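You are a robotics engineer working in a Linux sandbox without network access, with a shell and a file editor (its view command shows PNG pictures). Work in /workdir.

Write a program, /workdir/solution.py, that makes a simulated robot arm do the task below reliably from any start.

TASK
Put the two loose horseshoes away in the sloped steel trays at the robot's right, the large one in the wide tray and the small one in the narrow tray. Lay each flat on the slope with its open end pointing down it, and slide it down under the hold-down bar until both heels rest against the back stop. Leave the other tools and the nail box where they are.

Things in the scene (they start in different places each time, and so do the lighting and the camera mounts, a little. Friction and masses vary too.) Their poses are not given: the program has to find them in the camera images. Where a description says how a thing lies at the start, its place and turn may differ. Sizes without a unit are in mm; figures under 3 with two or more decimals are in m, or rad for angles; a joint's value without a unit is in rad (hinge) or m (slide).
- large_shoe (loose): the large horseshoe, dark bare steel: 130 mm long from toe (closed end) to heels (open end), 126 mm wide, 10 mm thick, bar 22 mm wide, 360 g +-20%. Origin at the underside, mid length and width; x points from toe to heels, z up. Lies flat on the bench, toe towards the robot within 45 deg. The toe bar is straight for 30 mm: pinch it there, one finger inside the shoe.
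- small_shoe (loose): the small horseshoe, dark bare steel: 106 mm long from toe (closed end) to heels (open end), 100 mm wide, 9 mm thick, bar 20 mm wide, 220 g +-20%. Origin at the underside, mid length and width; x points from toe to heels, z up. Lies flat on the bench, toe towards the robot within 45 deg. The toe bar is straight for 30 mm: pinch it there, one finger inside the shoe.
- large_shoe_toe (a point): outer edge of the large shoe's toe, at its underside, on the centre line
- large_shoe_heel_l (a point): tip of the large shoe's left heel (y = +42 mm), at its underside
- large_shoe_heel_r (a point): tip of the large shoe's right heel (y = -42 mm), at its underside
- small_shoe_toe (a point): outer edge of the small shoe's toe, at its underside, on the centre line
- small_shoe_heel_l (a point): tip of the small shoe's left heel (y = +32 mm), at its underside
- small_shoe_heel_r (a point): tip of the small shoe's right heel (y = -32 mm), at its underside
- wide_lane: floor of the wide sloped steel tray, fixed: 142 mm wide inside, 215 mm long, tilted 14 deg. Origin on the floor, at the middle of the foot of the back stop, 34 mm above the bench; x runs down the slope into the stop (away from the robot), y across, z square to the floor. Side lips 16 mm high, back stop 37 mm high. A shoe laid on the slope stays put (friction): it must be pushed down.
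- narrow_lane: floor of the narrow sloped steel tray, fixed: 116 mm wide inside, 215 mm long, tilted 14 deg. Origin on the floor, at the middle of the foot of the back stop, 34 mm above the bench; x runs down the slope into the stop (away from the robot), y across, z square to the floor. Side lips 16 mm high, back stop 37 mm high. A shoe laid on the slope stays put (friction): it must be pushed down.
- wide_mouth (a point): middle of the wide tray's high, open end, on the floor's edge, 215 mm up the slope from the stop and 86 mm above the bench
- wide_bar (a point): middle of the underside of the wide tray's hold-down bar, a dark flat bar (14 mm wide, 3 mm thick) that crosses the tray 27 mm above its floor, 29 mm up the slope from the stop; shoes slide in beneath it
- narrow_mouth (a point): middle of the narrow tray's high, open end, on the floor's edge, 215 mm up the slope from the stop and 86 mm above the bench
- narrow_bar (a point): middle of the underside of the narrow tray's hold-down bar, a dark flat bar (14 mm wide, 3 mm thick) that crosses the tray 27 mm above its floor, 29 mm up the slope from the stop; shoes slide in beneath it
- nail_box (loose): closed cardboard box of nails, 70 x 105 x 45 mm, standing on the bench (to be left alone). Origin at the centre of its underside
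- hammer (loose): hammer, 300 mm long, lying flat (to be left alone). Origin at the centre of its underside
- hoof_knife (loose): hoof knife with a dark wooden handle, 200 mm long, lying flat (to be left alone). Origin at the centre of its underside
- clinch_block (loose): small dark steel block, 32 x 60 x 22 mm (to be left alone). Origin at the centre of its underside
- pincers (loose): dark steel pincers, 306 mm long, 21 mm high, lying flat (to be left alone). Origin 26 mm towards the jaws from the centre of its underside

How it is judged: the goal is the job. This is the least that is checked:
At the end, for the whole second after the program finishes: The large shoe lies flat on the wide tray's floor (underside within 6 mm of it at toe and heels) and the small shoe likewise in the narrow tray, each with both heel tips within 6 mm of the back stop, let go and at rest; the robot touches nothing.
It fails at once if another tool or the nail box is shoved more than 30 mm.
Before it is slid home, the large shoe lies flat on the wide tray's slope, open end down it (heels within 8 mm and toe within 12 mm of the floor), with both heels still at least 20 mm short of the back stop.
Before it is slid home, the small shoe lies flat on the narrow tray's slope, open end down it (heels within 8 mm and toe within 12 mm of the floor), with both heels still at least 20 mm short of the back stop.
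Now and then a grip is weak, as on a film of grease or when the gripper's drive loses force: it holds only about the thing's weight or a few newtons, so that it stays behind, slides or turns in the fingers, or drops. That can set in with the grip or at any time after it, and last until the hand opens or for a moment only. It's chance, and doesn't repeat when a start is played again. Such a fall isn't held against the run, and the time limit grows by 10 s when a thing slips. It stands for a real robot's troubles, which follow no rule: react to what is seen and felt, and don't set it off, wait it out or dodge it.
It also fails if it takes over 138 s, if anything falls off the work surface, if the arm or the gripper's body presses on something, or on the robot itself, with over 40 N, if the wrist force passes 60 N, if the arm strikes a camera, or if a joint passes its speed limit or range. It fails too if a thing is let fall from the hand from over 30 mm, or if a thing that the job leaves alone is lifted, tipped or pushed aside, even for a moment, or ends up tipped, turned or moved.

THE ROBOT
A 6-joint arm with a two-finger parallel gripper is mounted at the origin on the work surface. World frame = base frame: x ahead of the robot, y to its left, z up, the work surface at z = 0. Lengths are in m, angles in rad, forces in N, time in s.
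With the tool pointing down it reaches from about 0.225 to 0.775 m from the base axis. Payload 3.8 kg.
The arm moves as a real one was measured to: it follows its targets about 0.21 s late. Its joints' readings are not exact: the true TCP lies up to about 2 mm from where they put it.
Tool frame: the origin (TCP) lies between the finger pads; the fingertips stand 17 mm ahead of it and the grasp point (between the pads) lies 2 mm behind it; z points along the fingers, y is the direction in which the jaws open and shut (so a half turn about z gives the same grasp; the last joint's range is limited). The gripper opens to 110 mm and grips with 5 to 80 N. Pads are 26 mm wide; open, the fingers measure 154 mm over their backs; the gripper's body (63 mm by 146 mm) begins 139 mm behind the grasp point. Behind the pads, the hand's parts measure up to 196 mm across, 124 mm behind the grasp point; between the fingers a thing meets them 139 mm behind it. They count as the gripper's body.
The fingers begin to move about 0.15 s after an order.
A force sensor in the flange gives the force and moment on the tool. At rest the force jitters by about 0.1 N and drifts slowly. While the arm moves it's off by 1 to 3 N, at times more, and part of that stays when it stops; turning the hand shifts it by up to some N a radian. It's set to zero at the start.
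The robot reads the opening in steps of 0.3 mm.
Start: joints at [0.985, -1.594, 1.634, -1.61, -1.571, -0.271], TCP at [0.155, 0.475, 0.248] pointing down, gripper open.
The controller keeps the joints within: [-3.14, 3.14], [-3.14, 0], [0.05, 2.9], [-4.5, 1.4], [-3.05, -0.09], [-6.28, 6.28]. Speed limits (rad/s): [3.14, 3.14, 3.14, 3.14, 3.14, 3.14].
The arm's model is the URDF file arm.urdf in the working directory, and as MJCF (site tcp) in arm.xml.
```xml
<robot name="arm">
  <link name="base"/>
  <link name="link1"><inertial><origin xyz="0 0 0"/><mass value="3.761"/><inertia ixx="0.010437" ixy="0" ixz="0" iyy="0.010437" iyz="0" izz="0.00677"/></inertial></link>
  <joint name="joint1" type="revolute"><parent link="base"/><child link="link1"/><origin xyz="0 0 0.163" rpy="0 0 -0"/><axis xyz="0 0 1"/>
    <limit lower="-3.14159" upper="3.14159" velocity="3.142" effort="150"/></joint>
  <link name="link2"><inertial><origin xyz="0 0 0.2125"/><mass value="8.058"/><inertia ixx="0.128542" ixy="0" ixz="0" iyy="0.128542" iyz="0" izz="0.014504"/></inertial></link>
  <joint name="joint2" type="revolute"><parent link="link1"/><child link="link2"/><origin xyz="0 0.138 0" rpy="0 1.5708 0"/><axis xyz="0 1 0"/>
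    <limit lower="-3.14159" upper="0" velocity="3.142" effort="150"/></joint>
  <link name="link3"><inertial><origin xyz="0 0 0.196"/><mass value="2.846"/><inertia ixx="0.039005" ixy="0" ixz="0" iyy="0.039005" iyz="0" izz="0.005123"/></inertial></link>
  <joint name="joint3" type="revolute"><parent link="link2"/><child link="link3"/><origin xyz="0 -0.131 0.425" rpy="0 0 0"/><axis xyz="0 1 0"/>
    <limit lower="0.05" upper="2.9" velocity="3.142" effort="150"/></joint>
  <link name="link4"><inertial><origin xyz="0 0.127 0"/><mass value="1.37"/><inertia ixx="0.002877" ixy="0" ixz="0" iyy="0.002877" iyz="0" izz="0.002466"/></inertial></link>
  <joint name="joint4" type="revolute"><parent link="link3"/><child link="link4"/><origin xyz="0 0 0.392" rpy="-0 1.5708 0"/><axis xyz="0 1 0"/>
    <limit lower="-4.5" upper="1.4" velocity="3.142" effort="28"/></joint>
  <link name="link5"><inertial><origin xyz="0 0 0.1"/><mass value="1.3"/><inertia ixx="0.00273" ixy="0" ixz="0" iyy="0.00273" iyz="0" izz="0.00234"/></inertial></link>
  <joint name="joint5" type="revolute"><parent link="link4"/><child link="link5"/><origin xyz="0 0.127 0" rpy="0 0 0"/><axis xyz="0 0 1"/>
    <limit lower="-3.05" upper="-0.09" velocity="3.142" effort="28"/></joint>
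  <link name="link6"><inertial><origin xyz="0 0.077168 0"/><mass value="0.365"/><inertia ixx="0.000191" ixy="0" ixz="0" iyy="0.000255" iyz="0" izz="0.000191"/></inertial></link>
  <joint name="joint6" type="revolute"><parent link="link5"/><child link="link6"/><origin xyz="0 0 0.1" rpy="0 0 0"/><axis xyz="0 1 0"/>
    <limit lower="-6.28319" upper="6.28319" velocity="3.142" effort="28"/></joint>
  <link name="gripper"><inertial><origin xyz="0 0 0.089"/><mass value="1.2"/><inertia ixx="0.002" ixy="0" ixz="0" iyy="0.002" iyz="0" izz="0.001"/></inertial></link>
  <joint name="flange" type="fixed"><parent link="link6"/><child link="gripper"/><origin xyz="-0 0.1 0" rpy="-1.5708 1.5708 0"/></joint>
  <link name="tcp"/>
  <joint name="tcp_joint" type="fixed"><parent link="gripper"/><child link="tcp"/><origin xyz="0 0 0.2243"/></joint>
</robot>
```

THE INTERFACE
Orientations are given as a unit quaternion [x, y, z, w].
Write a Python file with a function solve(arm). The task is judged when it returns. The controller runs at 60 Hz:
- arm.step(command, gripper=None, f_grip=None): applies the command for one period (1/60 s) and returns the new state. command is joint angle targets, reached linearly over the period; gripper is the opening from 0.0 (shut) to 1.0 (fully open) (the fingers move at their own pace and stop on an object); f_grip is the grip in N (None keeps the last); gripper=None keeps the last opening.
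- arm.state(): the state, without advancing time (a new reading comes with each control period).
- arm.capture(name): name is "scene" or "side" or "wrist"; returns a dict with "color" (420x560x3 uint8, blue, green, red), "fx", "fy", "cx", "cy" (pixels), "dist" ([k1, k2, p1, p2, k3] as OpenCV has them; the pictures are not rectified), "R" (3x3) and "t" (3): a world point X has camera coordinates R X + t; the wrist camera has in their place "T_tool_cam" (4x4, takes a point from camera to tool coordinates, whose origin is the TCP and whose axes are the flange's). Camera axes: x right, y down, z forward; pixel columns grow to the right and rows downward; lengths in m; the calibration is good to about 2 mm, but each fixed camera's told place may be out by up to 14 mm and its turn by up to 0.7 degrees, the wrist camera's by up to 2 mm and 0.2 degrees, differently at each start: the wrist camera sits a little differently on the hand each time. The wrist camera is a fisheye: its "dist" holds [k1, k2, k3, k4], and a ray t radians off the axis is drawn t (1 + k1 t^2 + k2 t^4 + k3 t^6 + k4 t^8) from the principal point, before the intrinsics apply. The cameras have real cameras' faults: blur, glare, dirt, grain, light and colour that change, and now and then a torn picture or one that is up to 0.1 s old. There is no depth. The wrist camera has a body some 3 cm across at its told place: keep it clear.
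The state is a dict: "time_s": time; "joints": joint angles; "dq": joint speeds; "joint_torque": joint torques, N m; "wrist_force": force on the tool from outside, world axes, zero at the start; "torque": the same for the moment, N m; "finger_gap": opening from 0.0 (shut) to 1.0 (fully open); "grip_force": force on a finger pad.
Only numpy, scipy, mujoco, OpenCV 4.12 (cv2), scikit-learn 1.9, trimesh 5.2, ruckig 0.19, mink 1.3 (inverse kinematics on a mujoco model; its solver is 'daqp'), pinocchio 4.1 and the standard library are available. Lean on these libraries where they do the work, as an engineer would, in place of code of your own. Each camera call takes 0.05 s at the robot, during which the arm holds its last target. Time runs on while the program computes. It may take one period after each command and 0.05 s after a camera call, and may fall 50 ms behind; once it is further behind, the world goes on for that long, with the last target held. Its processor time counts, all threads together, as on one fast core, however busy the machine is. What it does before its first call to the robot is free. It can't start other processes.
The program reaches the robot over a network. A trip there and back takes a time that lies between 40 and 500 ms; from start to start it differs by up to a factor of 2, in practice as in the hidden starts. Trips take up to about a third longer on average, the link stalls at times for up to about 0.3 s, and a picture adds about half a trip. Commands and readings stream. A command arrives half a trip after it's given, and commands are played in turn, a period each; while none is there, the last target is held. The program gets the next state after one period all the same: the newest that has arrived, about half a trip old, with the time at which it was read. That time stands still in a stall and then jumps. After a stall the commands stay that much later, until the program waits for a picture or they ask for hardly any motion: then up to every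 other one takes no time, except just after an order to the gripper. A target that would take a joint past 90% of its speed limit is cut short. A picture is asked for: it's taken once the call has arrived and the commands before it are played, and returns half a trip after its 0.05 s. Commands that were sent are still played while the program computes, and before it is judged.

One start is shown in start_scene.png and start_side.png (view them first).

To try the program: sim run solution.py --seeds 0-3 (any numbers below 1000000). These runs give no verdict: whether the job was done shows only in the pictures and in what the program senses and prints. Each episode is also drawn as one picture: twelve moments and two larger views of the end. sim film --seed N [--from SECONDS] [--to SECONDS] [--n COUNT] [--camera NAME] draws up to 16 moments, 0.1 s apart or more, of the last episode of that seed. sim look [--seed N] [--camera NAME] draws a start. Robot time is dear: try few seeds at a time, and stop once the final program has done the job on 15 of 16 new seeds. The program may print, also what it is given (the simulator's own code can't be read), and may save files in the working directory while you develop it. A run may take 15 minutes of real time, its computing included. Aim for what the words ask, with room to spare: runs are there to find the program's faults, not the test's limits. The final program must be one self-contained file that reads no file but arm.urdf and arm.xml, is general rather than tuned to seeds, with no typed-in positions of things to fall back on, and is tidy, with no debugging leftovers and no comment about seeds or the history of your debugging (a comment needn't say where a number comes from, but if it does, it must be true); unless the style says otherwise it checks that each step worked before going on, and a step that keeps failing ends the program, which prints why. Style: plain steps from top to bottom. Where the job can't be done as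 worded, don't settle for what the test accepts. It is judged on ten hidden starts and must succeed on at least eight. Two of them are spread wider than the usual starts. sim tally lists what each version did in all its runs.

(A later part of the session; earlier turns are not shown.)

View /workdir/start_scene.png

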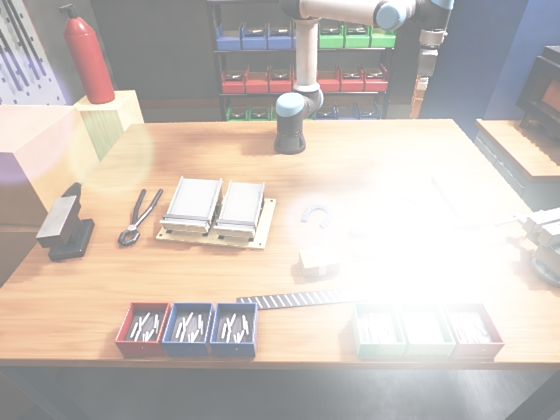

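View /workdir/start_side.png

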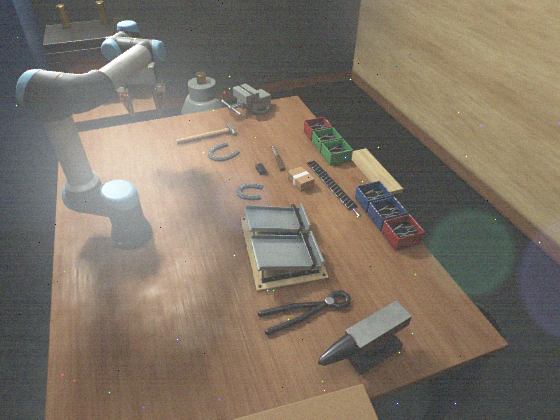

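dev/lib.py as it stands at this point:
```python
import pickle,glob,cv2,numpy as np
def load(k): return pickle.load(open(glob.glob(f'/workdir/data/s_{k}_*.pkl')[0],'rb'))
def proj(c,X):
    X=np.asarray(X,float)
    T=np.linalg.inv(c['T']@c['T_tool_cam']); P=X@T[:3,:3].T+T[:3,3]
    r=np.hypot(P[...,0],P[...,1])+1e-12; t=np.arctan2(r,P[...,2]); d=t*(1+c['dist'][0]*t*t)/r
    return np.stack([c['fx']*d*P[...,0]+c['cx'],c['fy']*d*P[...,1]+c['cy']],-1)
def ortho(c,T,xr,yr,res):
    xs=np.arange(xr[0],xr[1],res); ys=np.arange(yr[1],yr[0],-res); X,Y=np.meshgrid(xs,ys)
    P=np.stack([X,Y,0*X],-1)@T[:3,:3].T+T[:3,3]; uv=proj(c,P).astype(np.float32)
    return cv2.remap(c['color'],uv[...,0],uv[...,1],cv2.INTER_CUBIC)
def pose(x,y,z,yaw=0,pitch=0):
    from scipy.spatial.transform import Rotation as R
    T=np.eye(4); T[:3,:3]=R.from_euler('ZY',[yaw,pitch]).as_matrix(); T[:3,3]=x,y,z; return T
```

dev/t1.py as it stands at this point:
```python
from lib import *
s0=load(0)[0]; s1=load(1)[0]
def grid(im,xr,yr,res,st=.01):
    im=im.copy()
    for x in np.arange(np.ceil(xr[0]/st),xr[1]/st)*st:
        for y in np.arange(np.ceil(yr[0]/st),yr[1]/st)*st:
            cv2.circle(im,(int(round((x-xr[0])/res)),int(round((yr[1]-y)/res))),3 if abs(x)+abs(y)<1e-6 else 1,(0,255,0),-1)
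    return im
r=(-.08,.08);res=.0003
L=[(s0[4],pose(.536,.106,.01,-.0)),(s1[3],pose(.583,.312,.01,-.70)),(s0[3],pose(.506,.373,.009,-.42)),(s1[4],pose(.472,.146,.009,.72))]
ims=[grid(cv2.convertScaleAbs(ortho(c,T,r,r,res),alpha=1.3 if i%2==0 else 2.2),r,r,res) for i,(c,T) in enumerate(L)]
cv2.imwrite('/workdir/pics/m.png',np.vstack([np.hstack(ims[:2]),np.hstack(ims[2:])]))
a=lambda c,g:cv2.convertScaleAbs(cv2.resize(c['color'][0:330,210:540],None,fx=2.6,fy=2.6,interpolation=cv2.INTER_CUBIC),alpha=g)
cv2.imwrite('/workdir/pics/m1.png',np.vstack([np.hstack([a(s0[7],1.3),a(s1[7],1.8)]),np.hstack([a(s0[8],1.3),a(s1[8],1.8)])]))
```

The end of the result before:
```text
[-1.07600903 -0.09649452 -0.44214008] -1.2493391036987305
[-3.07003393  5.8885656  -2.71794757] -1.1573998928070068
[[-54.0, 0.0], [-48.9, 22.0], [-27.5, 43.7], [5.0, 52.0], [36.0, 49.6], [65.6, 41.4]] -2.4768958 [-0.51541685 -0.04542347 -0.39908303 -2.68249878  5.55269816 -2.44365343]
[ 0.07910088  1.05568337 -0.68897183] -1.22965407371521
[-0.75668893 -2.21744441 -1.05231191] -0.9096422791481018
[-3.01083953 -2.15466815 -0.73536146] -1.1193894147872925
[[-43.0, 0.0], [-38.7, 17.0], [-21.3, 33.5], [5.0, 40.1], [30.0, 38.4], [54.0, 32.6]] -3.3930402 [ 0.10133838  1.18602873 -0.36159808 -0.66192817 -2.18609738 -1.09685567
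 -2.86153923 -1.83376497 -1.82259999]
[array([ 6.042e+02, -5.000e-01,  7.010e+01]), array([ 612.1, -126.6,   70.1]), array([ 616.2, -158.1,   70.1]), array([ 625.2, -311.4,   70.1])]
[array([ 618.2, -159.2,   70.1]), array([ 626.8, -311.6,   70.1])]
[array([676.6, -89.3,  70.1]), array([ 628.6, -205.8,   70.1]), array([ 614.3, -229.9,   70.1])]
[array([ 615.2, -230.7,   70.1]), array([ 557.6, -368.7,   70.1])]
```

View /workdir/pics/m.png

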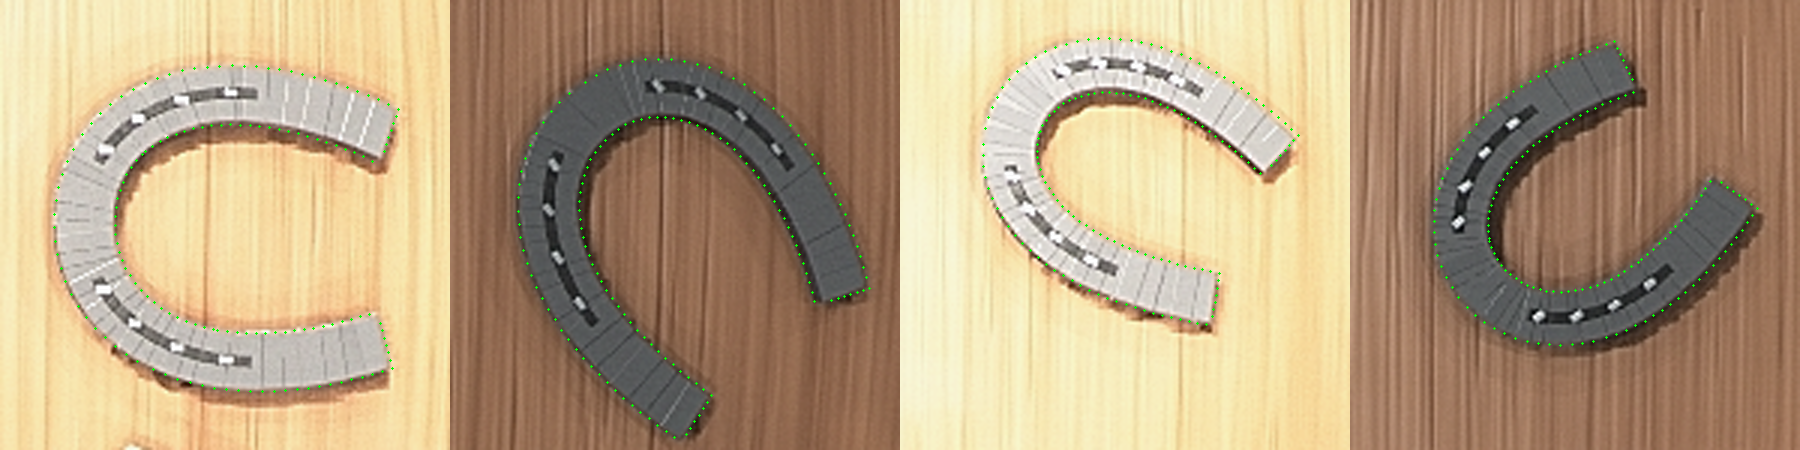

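```bash
cd /workdir; cat > dev/t3.py <<'EOF'
from lib import *
s0=load(0)[0]; s1=load(1)[0]; t=np.radians(14)
def lane(bc,yaw):
    T=pose(0,0,.034,yaw,t); T[:2,3]=np.array(bc)-(T[:3,:3]@[-.029,0,.030])[:2]; return T
def edges(W):
    h=W/2;E=[]
    for s in (1,-1):
        E+=[((-215,s*(h+2),16),(-40,s*(h+2),16)),((-215,s*(h+2),-2),(-40,s*(h+2),-2)),((-29+7*s,-h-5.5,30),(-29+7*s,h+5.5,30)),((-36,s*(h+5.5),30),(-22,s*(h+5.5),30))]
    E+=[((-215,-h,0),(-215,h,0)),((0,-h,37),(0,h,37)),((8,-h,37),(8,h,37))]
    return np.array(E)/1e3
out=[]
for c,Ts in [(s1[7],[(lane((.6085,-.0635),.061),116),(lane((.621,-.2347),.061),142)]),(s1[8],[(lane((.6225,-.2354),.061),142)]),(s1[5],[(lane((.6085,-.0635),.061),116),(lane((.621,-.2347),.061),142)]),(s0[8],[(lane((.5864,-.2997),-.395),142)])]:
    k=2.6; im=cv2.convertScaleAbs(cv2.resize(c['color'][0:330,210:540],None,fx=k,fy=k,interpolation=cv2.INTER_CUBIC),alpha=1.8 if len(out)<3 else 1.3)
    for T,W in Ts:
        for a,b in edges(W):
            P=np.linspace(a,b,12)@T[:3,:3].T+T[:3,3]
            for q in (proj(c,P)-[210,0]+.5)*k-.5: cv2.circle(im,tuple(np.round(q).astype(int).tolist()),2,(0,0,255),-1)
    out.append(im)
cv2.imwrite('/workdir/pics/m1.png',np.vstack([np.hstack(out[:2]),np.hstack(out[2:])]))
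out=[]
for c in (s1[5],s1[6],s1[7]):
    im=cv2.convertScaleAbs(c['color'],alpha=1.6); g=c['gap']*.055
    for s in (1,-1):
        P=np.array([(x*w,s*(g+y),z) for x in (-1,1) for w,y,z in [(.009,-.002,.020),(.009,.004,.020),(.014,.022,-.04),(.016,.036,-.085),(.016,-.002,-.085),(.022,.046,-.085),(.022,.046,-.13),(.022,-.002,-.13)]])
        uv=proj(c,P@c['T'][:3,:3].T+c['T'][:3,3]); cv2.polylines(im,[cv2.convexHull(uv.astype(np.int32))],True,(0,255,0))
    out.append(im)
cv2.imwrite('/workdir/pics/m.png',np.hstack(out))
EOF
python dev/t3.py
```

View /workdir/pics/m1.png

View /workdir/pics/m.png

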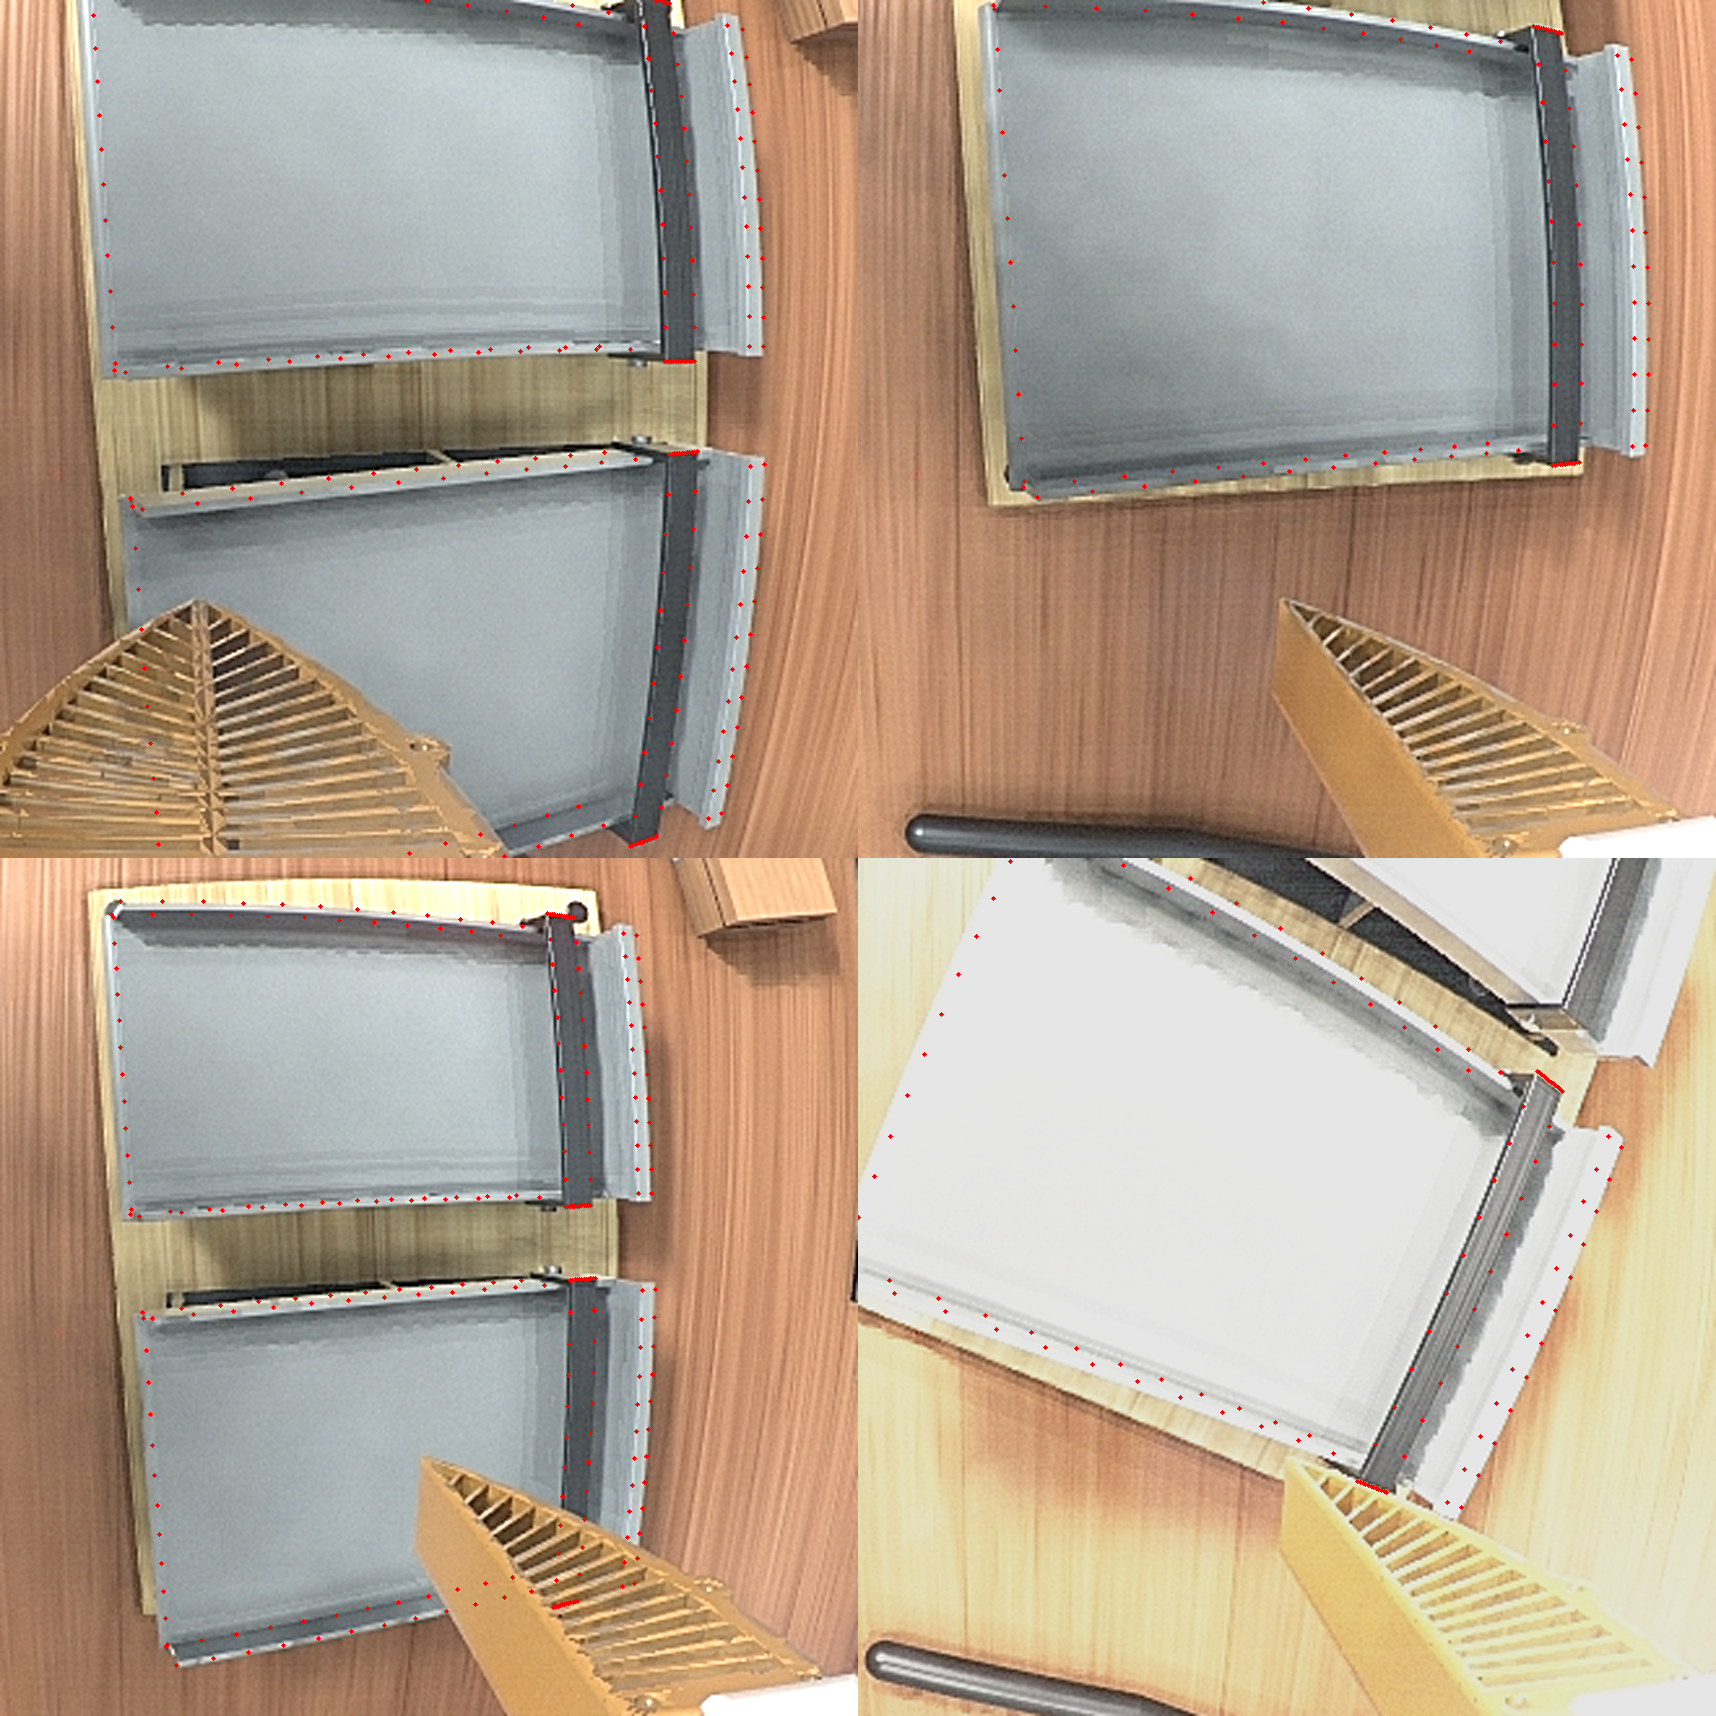

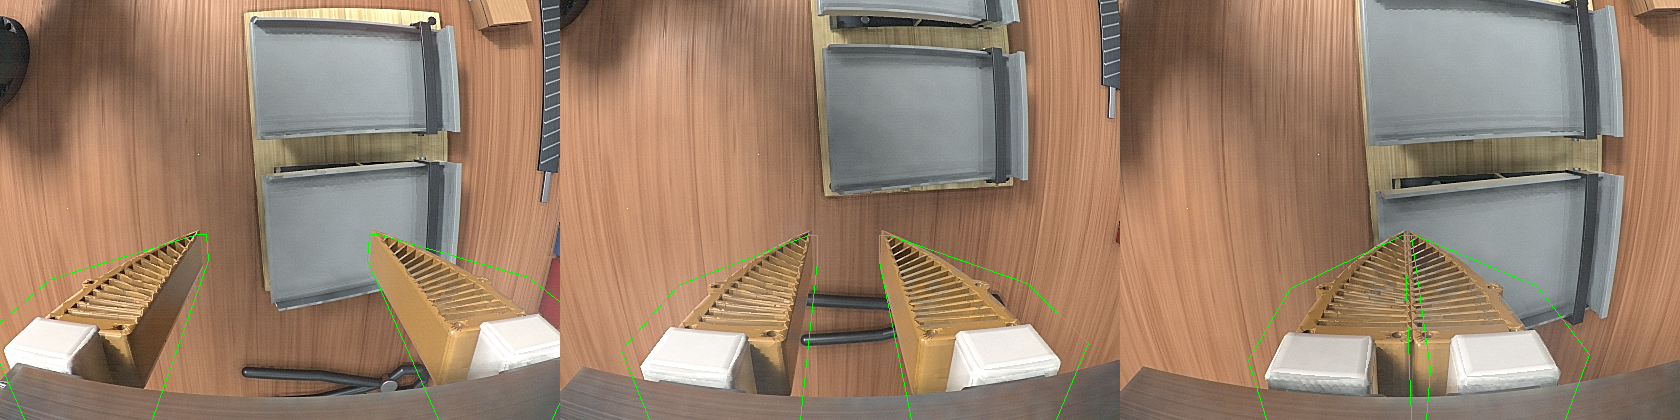

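```bash
cd /workdir; cat > solution.py <<'EOF'
"""Put two horseshoes away in their sloped trays.

Everything is found with the wrist camera: a template search on a rectified
mosaic, then a fit of the thing's outline to the edges in the pictures.
Heights and the back stop are found by touch.  Poses are 4x4 matrices.
"""
from dataclasses import dataclass

import cv2
import mink
import mujoco
import numpy as np
import ruckig
from scipy.interpolate import CubicSpline
from scipy.ndimage import map_coordinates
from scipy.optimize import least_squares
from scipy.spatial.transform import Rotation

DT = 1 / 60
FULL_OPENING = 0.110
FINGERTIP = 0.017           # fingertips ahead of the TCP
GRIP_FORCE = 70.0

SLOPE = np.radians(14)
STOP_HEIGHT = 0.034         # foot of the back stop above the bench
LANE_LENGTH = 0.215
LANE_PITCH = 0.171          # centre to centre, refined lane by lane
LIP_HEIGHT = 0.016
BAR_X, BAR_TOP, BAR_WIDTH = -0.029, 0.030, 0.014

STEEL_ON_ANYTHING = (0.5, 1.0)      # weights of (brightness, warmth) across an edge
STEEL_ON_WOOD = (0.0, 1.0)
DARK_ON_LIGHT = (1.0, 0.0)


class Failure(Exception):
    """A step did not work; the message says why."""


# ---------------------------------------------------------------- geometry

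def pose(x=0.0, y=0.0, z=0.0, yaw=0.0, pitch=0.0, roll=0.0):
    T = np.eye(4)
    T[:3, :3] = Rotation.from_euler("ZYX", [yaw, pitch, roll]).as_matrix()
    T[:3, 3] = x, y, z
    return T


def apply(T, points):
    return np.asarray(points) @ T[:3, :3].T + T[:3, 3]


def angles(T):
    """Yaw, pitch and roll."""
    return Rotation.from_matrix(T[:3, :3]).as_euler("ZYX")


def tilt(T):
    return np.arccos(np.clip(T[2, 2], -1, 1))


inv = np.linalg.inv

# The tool pointing down a frame's z, jaws along its x, camera on its left.
HAND_DOWN = pose(yaw=-np.pi / 2, roll=np.pi)


@dataclass
class Shoe:
    name: str
    length: float
    bar: float
    thickness: float
    lane_width: float
    half_line: tuple        # centre line of the bar from toe to left heel, mm

    def __post_init__(self):
        half = np.array(self.half_line) / 1000
        knots = np.vstack([half[:0:-1] * [1, -1], half])
        along = np.r_[0, np.cumsum(np.linalg.norm(np.diff(knots, axis=0), axis=1))]
        spline, u = CubicSpline(along, knots), np.linspace(0, along[-1], 50)
        self.line = spline(u)
        ahead = spline(u, 1) / np.linalg.norm(spline(u, 1), axis=1)[:, None]
        out = ahead[:, ::-1] * [-1, 1]
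        edge, across = out * self.bar / 2, np.linspace(-0.35, 0.35, 6)[:, None] * self.bar
        self.polygon = np.vstack([self.line + edge, (self.line - edge)[::-1]])
        rim = np.vstack([self.polygon, self.line[0] + across * out[0], self.line[-1] + across * out[-1]])
        normals = np.vstack([out, -out[::-1], [-ahead[0]] * 6, [ahead[-1]] * 6])
        self.rim = np.c_[rim, np.zeros(len(rim))]
        self.normals = np.c_[normals, np.zeros(len(rim))]
        self.heels = np.c_[self.line[[0, -1]], [0, 0]]
        self.pinch_x = (self.bar - self.length) / 2

    def outline(self, eye):
        """The silhouette from a point: lower edges where a side faces it, else upper."""
        points = self.rim.copy()
        points[((eye - points) * self.normals).sum(1) < 0, 2] = self.thickness
        return points, self.normals, np.tile(STEEL_ON_ANYTHING, (len(points), 1))

    def hand(self, tip_height):
        """The tool's pose astride the toe bar, in the shoe's frame."""
        return pose(self.pinch_x, 0, FINGERTIP + tip_height) @ HAND_DOWN


LARGE = Shoe("large", 0.130, 0.022, 0.010, 0.142,
             ((-54, 0), (-48.9, 22), (-27.5, 43.7), (5, 52), (36, 49.6), (65, 42)))
SMALL = Shoe("small", 0.106, 0.020, 0.009, 0.116,
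             ((-43, 0), (-38.7, 17), (-21.3, 33.5), (5, 40), (30, 38.4), (53, 32)))


def lane_outline(width):
    """The edges of a tray that show from above: bar, lips, mouth and stop."""
    lip, end, near, far = width / 2 + 0.004, width / 2 + 0.0055, BAR_X - BAR_WIDTH / 2, BAR_X + BAR_WIDTH / 2
    lines = [((near, -lip, BAR_TOP - 0.003), (near, lip, BAR_TOP - 0.003), (-1, 0, 0), DARK_ON_LIGHT, 24),
             ((far, -lip, BAR_TOP), (far, lip, BAR_TOP), (1, 0, 0), DARK_ON_LIGHT, 24),
             ((-0.219, -lip, 0), (-0.219, lip, 0), (-1, 0, 0), STEEL_ON_WOOD, 12),
             ((0.007, -lip, 0.037), (0.007, lip, 0.037), (1, 0, 0), STEEL_ON_WOOD, 24)]
    for s in (-1, 1):
        lines += [((-0.21, s * lip, LIP_HEIGHT), (-0.05, s * lip, LIP_HEIGHT), (0, s, 0), STEEL_ON_WOOD, 20),
                  ((near + 0.003, s * end, BAR_TOP), (far - 0.003, s * end, BAR_TOP), (0, s, 0), DARK_ON_LIGHT, 6),
                  ((0.001, s * lip, 0.037), (0.006, s * lip, 0.037), (0, s, 0), STEEL_ON_WOOD, 3)]
    points = np.vstack([np.linspace(a, b, n) for a, b, _, _, n in lines])
    normals = np.vstack([[normal] * n for _, _, normal, _, n in lines]).astype(float)
    mixes = np.vstack([[mix] * n for _, _, _, mix, n in lines])
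    return lambda eye: (points, normals, mixes)


# ------------------------------------------------------------------ vision

class View:
    """A wrist picture as maps of log brightness and warmth (wood is warm, steel is not)."""

    def __init__(self, shot, tool, opening):
        self.tool = tool
        self.camera = tool @ shot["T_tool_cam"]
        self.from_world = inv(self.camera)
        self.K = np.array([[shot["fx"], 0, shot["cx"]], [0, shot["fy"], shot["cy"]], [0, 0, 1]])
        self.dist = np.array(shot["dist"], float)
        logs = np.log(cv2.GaussianBlur(cv2.medianBlur(shot["color"], 3).astype(np.float32), (0, 0), 0.8) + 8)
        self.maps = np.dstack([logs[..., 2], logs[..., 2] - logs[..., 0]])
        self.clear = np.zeros(logs.shape[:2], np.uint8)
        self.clear[3:365, 3:-3] = 1
        finger = [(0.013, -0.002, 0.020), (0.013, 0.005, 0.020), (0.015, 0.022, -0.04), (0.016, -0.002, -0.085),
                  (0.016, 0.036, -0.085), (0.018, 0.040, -0.13), (0.018, -0.002, -0.13)]
        for side in (-1, 1):
            self.hide(apply(tool, [(s * x, side * (opening / 2 + y), z) for x, y, z in finger for s in (-1, 1)]))

    def hide(self, points):
        cv2.fillConvexPoly(self.clear, cv2.convexHull(self.project(points).astype(np.int32)), 0)

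    def project(self, points):
        local = apply(self.from_world, points).reshape(-1, 1, 3)
        flat = local[..., :2] / np.maximum(local[..., 2:], 1e-3)
        return cv2.fisheye.distortPoints(flat, self.K, self.dist).reshape(np.shape(points)[:-1] + (2,))

    def sample(self, pixels):
        """The maps at a 2-D array of pixels, and which of those are not hidden."""
        pixels = pixels.astype(np.float32)
        return (cv2.remap(self.maps, pixels, None, cv2.INTER_LINEAR, borderMode=cv2.BORDER_REPLICATE),
                cv2.remap(self.clear, pixels, None, cv2.INTER_NEAREST) > 0)

    def edges(self, outline, T):
        """A model's edge points with their pixels and outward directions in the picture."""
        points, normals, mixes = outline(apply(inv(T), self.camera[:3, 3]))
        pixels = self.project(apply(T, points))
        tangent = self.project(apply(T, points + 0.001 * np.cross([0, 0, 1], normals))) - pixels
        outward = tangent[:, ::-1] * [-1, 1] / (np.linalg.norm(tangent, axis=1)[:, None] + 1e-9)
        return points, mixes, pixels, outward

    def profile(self, pixels, direction, offsets, mixes):
        maps, clear = self.sample(pixels[:, None] + offsets[None, :, None] * direction[:, None])
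        return (maps * mixes[:, None]).sum(2), clear.all(1)


def fit_outline(views, outline, T, frame, freedom, reaches=(8, 5, 3, 2)):
    """Move pose T until the outline lies on the pictures' edges.

    `freedom` is how far (m, rad) it may plausibly move along and about the
    x, y, z of `frame`, given in T's own coordinates; zero locks a direction.
    """
    freedom = np.array(freedom, float)
    free = freedom > 0

    def moved(x):
        d = np.zeros(6)
        d[free] = x * freedom[free]
        return T @ frame @ pose(*d[:3], *d[:2:-1]) @ inv(frame)

    x = np.zeros(free.sum())
    for reach in reaches:
        matches = []
        offsets = np.arange(-reach - 1, reach + 1.1, 0.5)
        for view in views:
            points, mixes, pixels, outward = view.edges(outline, moved(x))
            values, clear = view.profile(pixels, outward, offsets, mixes)
            steps = values[:, 4:] - values[:, :-4]
            best = np.argmax(steps * (1 - 0.4 * (offsets[2:-2] / reach) ** 2), axis=1)
            strength = steps[np.arange(len(best)), best]
            keep = clear & (strength > 0.01)
            if keep.sum() > 10:
                found = pixels + outward * offsets[2:-2][best, None]
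                weight = np.minimum(strength[keep] / np.median(strength[keep]), 1)
                matches.append((view, points[keep], found[keep], outward[keep] * weight[:, None]))
        if not matches:
            break

        def misfit(x):
            guess = moved(x)
            return np.concatenate([((v.project(apply(guess, p)) - f) * n).sum(1) for v, p, f, n in matches] + [x])

        x = least_squares(misfit, x, loss="cauchy", f_scale=reach / 3, max_nfev=6).x
    return moved(x)


def agreement(views, outline, T):
    """How well the pictures' gradients point out of the outline: near 1 for a match, 0 by chance."""
    cosines, offsets = [], np.array([-1.5, 1.5])
    for view in views:
        _, mixes, pixels, outward = view.edges(outline, T)
        across, clear = view.profile(pixels, outward, offsets, mixes)
        along, _ = view.profile(pixels, outward[:, ::-1] * [-1, 1], offsets, mixes)
        across, along = np.diff(across)[clear, 0], np.diff(along)[clear, 0]
        cosines.extend(across / np.sqrt(across ** 2 + 4 * along ** 2 + 0.02 ** 2))
    return np.sum(cosines) / max(len(cosines), 0.6 * len(pixels))


def mosaic(views, plane, half_size, cell):
    """The maps as seen square on to a plane; rows run along its y, columns along its x."""
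    x, y = np.meshgrid(*(np.arange(-h, h, cell) for h in half_size))
    points = apply(plane, np.dstack([x, y, 0 * x]))
    total, weights = np.zeros(x.shape + (2,)), np.full(x.shape, 1e-9)
    for view in views:
        maps, clear = view.sample(view.project(points))
        weight = clear / np.linalg.norm(points - view.camera[:3, 3], axis=2) ** 12
        total += (maps - np.median(view.maps[:240:4, ::4], axis=(0, 1))) * weight[..., None]
        weights += weight
    return (total / weights[..., None]).astype(np.float32)


def search(views, plane, half_size, cell, layers, yaws):
    """The best (score, pose) on a plane for each yaw.

    Each layer is (polygons, margin, mix): the mixed map should be lower
    inside the polygons than in the margin around them.
    """
    maps = mosaic(views, plane, half_size, cell)
    radius = int(max(np.linalg.norm(p, axis=1).max() + margin for ps, margin, _ in layers for p in ps) / cell) + 1
    results = []
    for yaw in yaws:
        score = 0
        for polygons, margin, mix in layers:
            inside = np.zeros((2 * radius + 1,) * 2, np.uint8)
            for polygon in polygons:
                corners = polygon @ pose(yaw=yaw)[:2, :2].T / cell + radius
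                cv2.fillPoly(inside, [np.round(corners * 16).astype(np.int32)], 1, shift=4)
            near = (cv2.distanceTransform(1 - inside, cv2.DIST_L2, 3) <= margin / cell).astype(np.float32)
            near /= near.sum()
            template = near * (inside - (near * inside).sum())
            image = maps @ np.float32(mix)
            variance = cv2.filter2D(image ** 2, -1, near) - cv2.filter2D(image, -1, near) ** 2
            score = score - cv2.filter2D(image, -1, template) / np.sqrt(
                (np.maximum(variance, 0) + 0.03 ** 2) * (template * inside).sum())
        _, best, _, (column, row) = cv2.minMaxLoc(score)
        results.append((best / len(layers), plane @ pose(column * cell - half_size[0], row * cell - half_size[1], 0, yaw)))
    return results


def fit_lane(views, lane, width, reaches=(8, 5, 3, 2)):
    outline = lane_outline(width)
    lane = fit_outline(views, outline, lane, pose(-0.1, pitch=-SLOPE), (0.01, 0.01, 0, 0, 0, 0.05), reaches)
    return lane, agreement(views, outline, lane)


def find_lanes(views):
    """The lane frames of the two trays, by name of the shoe that belongs there."""
    def box(x0, x1, y, width):
        return np.array([(x0, y - width / 2), (x1, y - width / 2), (x1, y + width / 2), (x0, y + width / 2)])

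    bar = apply(pose(z=STOP_HEIGHT, pitch=SLOPE), (BAR_X, 0, BAR_TOP))
    stop, results = 0.1, []
    for side in (-1, 1):
        trays = [(LARGE, side * LANE_PITCH / 2), (SMALL, -side * LANE_PITCH / 2)]
        floors = [box(stop - 0.215, stop + 0.015, y, s.lane_width + 0.008) for s, y in trays]
        bars = [box(stop + bar[0] - 0.006, stop + bar[0] + 0.006, y, s.lane_width + 0.01) for s, y in trays]
        found = search(views, pose(0.52, -0.2, bar[2]), (0.3, 0.36), 0.005,
                       [(floors, 0.03, STEEL_ON_WOOD), (bars, 0.02, DARK_ON_LIGHT)], np.radians(np.arange(-51, 52, 3)))
        _, rack = max(found, key=lambda f: f[0])
        fits = {s.name: fit_lane(views, rack @ pose(stop, y, STOP_HEIGHT - bar[2], pitch=SLOPE), s.lane_width,
                                 (10, 8, 5, 3, 2)) for s, y in trays}
        results.append((min(match for _, match in fits.values()), {name: f[0] for name, f in fits.items()}))
    return max(results, key=lambda r: r[0])[::-1]


ON_PLANE = (0.01, 0.01, 0, 0, 0, 0.2)
IN_SPACE = (0.02, 0.02, 0.02, 0.3, 0.3, 0.3)


def fit_shoe(views, shoe, T, freedom, reaches=(8, 5, 3, 2)):
    T = fit_outline(views, shoe.outline, T, np.eye(4), freedom, reaches)
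    return T, agreement(views, shoe.outline, T)


def find_shoe(views, shoe, plane, half_size):
    """The best (pose, agreement) of a shoe lying flat on a plane."""
    found = search(views, plane @ pose(z=shoe.thickness / 2), half_size, 0.003,
                   [([shoe.polygon], 0.012, STEEL_ON_ANYTHING)], np.radians(np.arange(-180, 180, 10)))
    found.sort(key=lambda f: -f[0])
    fits = [fit_shoe(views, shoe, T @ pose(z=-shoe.thickness / 2), ON_PLANE) for _, T in found[:3]]
    return max(fits, key=lambda f: f[1])

# ------------------------------------------------------------------ motion
EOF
cat > dev/vis.py <<'EOF'
import sys; sys.path.insert(0,'/workdir')
from solution import *
import pickle,glob,time
def mkview(c): 
    v=View(c,c['T'],c['gap']*.11); v.color=c['color']; return v
def draw(v,items,k=1):
    im=cv2.convertScaleAbs(v.color,alpha=min(2.2,140/v.color.mean()))
    if k!=1: im=cv2.resize(im,None,fx=k,fy=k,interpolation=cv2.INTER_CUBIC)
    for o,T in items:
        for p in v.edges(o,T)[2]: cv2.circle(im,tuple(np.round((p+.5)*k-.5).astype(int).tolist()),1,(0,255,0),-1)
    return im
def fmt(T): return np.r_[T[:3,3]*1e3,np.degrees(angles(T))].round(1)
np.set_printoptions(suppress=True,linewidth=200)
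EOF
cat > dev/t4.py <<'EOF'
from vis import *
from lib import load
rows=[]
for k in (0,1):
    V=[mkview(c) for c in load(k)[0][3:9]]
    t=time.process_time(); lanes,m=find_lanes(V[:4]); print(m,{n:fmt(T) for n,T in lanes.items()},time.process_time()-t, fmt(inv(lanes['large'])@lanes['small']))
    items=[(lane_outline(s.lane_width),lanes[s.name]) for s in (LARGE,SMALL)]
    for v in V[2:]: print([ (fmt(f[0]),round(f[1],2)) for f in [fit_lane([v],lanes[s.name],s.lane_width) for s in (LARGE,SMALL)]])
    for s in (LARGE,SMALL):
        t=time.process_time(); T,m=find_shoe(V[:4],s,pose(.52,.2),(.28,.36)); print(s.name,fmt(T),m,time.process_time()-t); items.append((s.outline,T))
        o=SMALL if s is LARGE else LARGE
        print(' wrong',fit_shoe(V[:4],o,T,ON_PLANE)[1], ' 6dof',fmt(fit_shoe(V[:4],s,T,IN_SPACE)[0]))
    rows.append(np.hstack([draw(V[i],items) for i in (0,2,4)]))
cv2.imwrite('/workdir/pics/m.png',np.vstack(rows))
EOF
python dev/t4.py
```

View /workdir/pics/m.png

```text
0.7122356196263709 {'large': array([ 605.9, -308.9,   34. ,  -22.6,   14. ,   -0. ]), 'small': array([ 673.4, -156.2,   34. ,  -24.2,   14. ,   -0. ])} 6.468762108 [  3.6 166.9   0.9  -1.6   0.    0.4]
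[(array([ 605.6, -308.5,   34. ,  -22.8,   14. ,    0. ]), np.float64(0.88)), (array([ 673.2, -155.9,   34. ,  -24.2,   14. ,    0. ]), np.float64(0.75))]
[(array([ 606.1, -309.1,   34. ,  -22.2,   14. ,    0. ]), np.float64(0.73)), (array([ 673.7, -156.7,   34. ,  -24.1,   14. ,   -0. ]), np.float64(0.8))]
[(array([ 604.4, -308.2,   34. ,  -24.2,   14. ,    0. ]), np.float64(0.85)), (array([ 672.2, -155.6,   34. ,  -24.2,   14. ,   -0. ]), np.float64(0.89))]
[(array([ 606. , -309. ,   34. ,  -22.2,   14. ,    0. ]), np.float64(0.77)), (array([ 673.2, -156.6,   34. ,  -24. ,   14. ,   -0. ]), np.float64(0.67))]
large [534.  107.3   0.   -0.8   0.    0. ] 0.9666251220079507 2.2852331649999993
 wrong 0.4587604228339662  6dof [534.4 106.9  -2.6  -0.2  -1.   -0.3]
small [504.3 379.4   0.  -24.9   0.    0. ] 0.9555131067053588 2.205405205
 wrong 0.09497969571309686  6dof [504.3 379.2   0.9 -25.1  -0.8  -0.3]
0.8108964908969944 {'large': array([ 643.3, -233.7,   34. ,    3.6,   14. ,    0. ]), 'small': array([629.2, -61.9,  34. ,   4. ,  14. ,   0. ])} 6.597138632 [ -3.1 172.3  -0.8   0.4   0.   -0.1]
[(array([ 642.8, -233.6,   34. ,    3.3,   14. ,   -0. ]), np.float64(0.81)), (array([629.8, -62.3,  34. ,   3.7,  14. ,   0. ]), np.float64(0.82))]
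[(array([ 643.6, -233.9,   34. ,    3.7,   14. ,   -0. ]), np.float64(0.87)), (array([630.8, -62.7,  34. ,   3.7,  14. ,   0. ]), np.float64(0.46))]
[(array([ 642.7, -233.5,   34. ,    3.7,   14. ,    0. ]), np.float64(0.9)), (array([629.6, -61.9,  34. ,   3.7,  14. ,   0. ]), np.float64(0.91))]
[(array([ 643.2, -233.9,   34. ,    3.3,   14. ,    0. ]), np.float64(0.92)), (array([629.2, -61.9,  34. ,   4. ,  14. ,   0. ]), np.float64(0.0))]
large [578.5 320.    0.  -51.    0.    0. ] 0.9540673441246269 2.404739460000002
 wrong 0.45890149332594454  6dof [577.6 319.9   2.9 -51.3   0.1  -2.7]
small [466.  139.7   0.   39.5   0.    0. ] 0.939846514339593 2.2093330969999982
 wrong 0.38865720263599735  6dof [465.7 139.3  -1.9  39.1   3.2   2.2]
```

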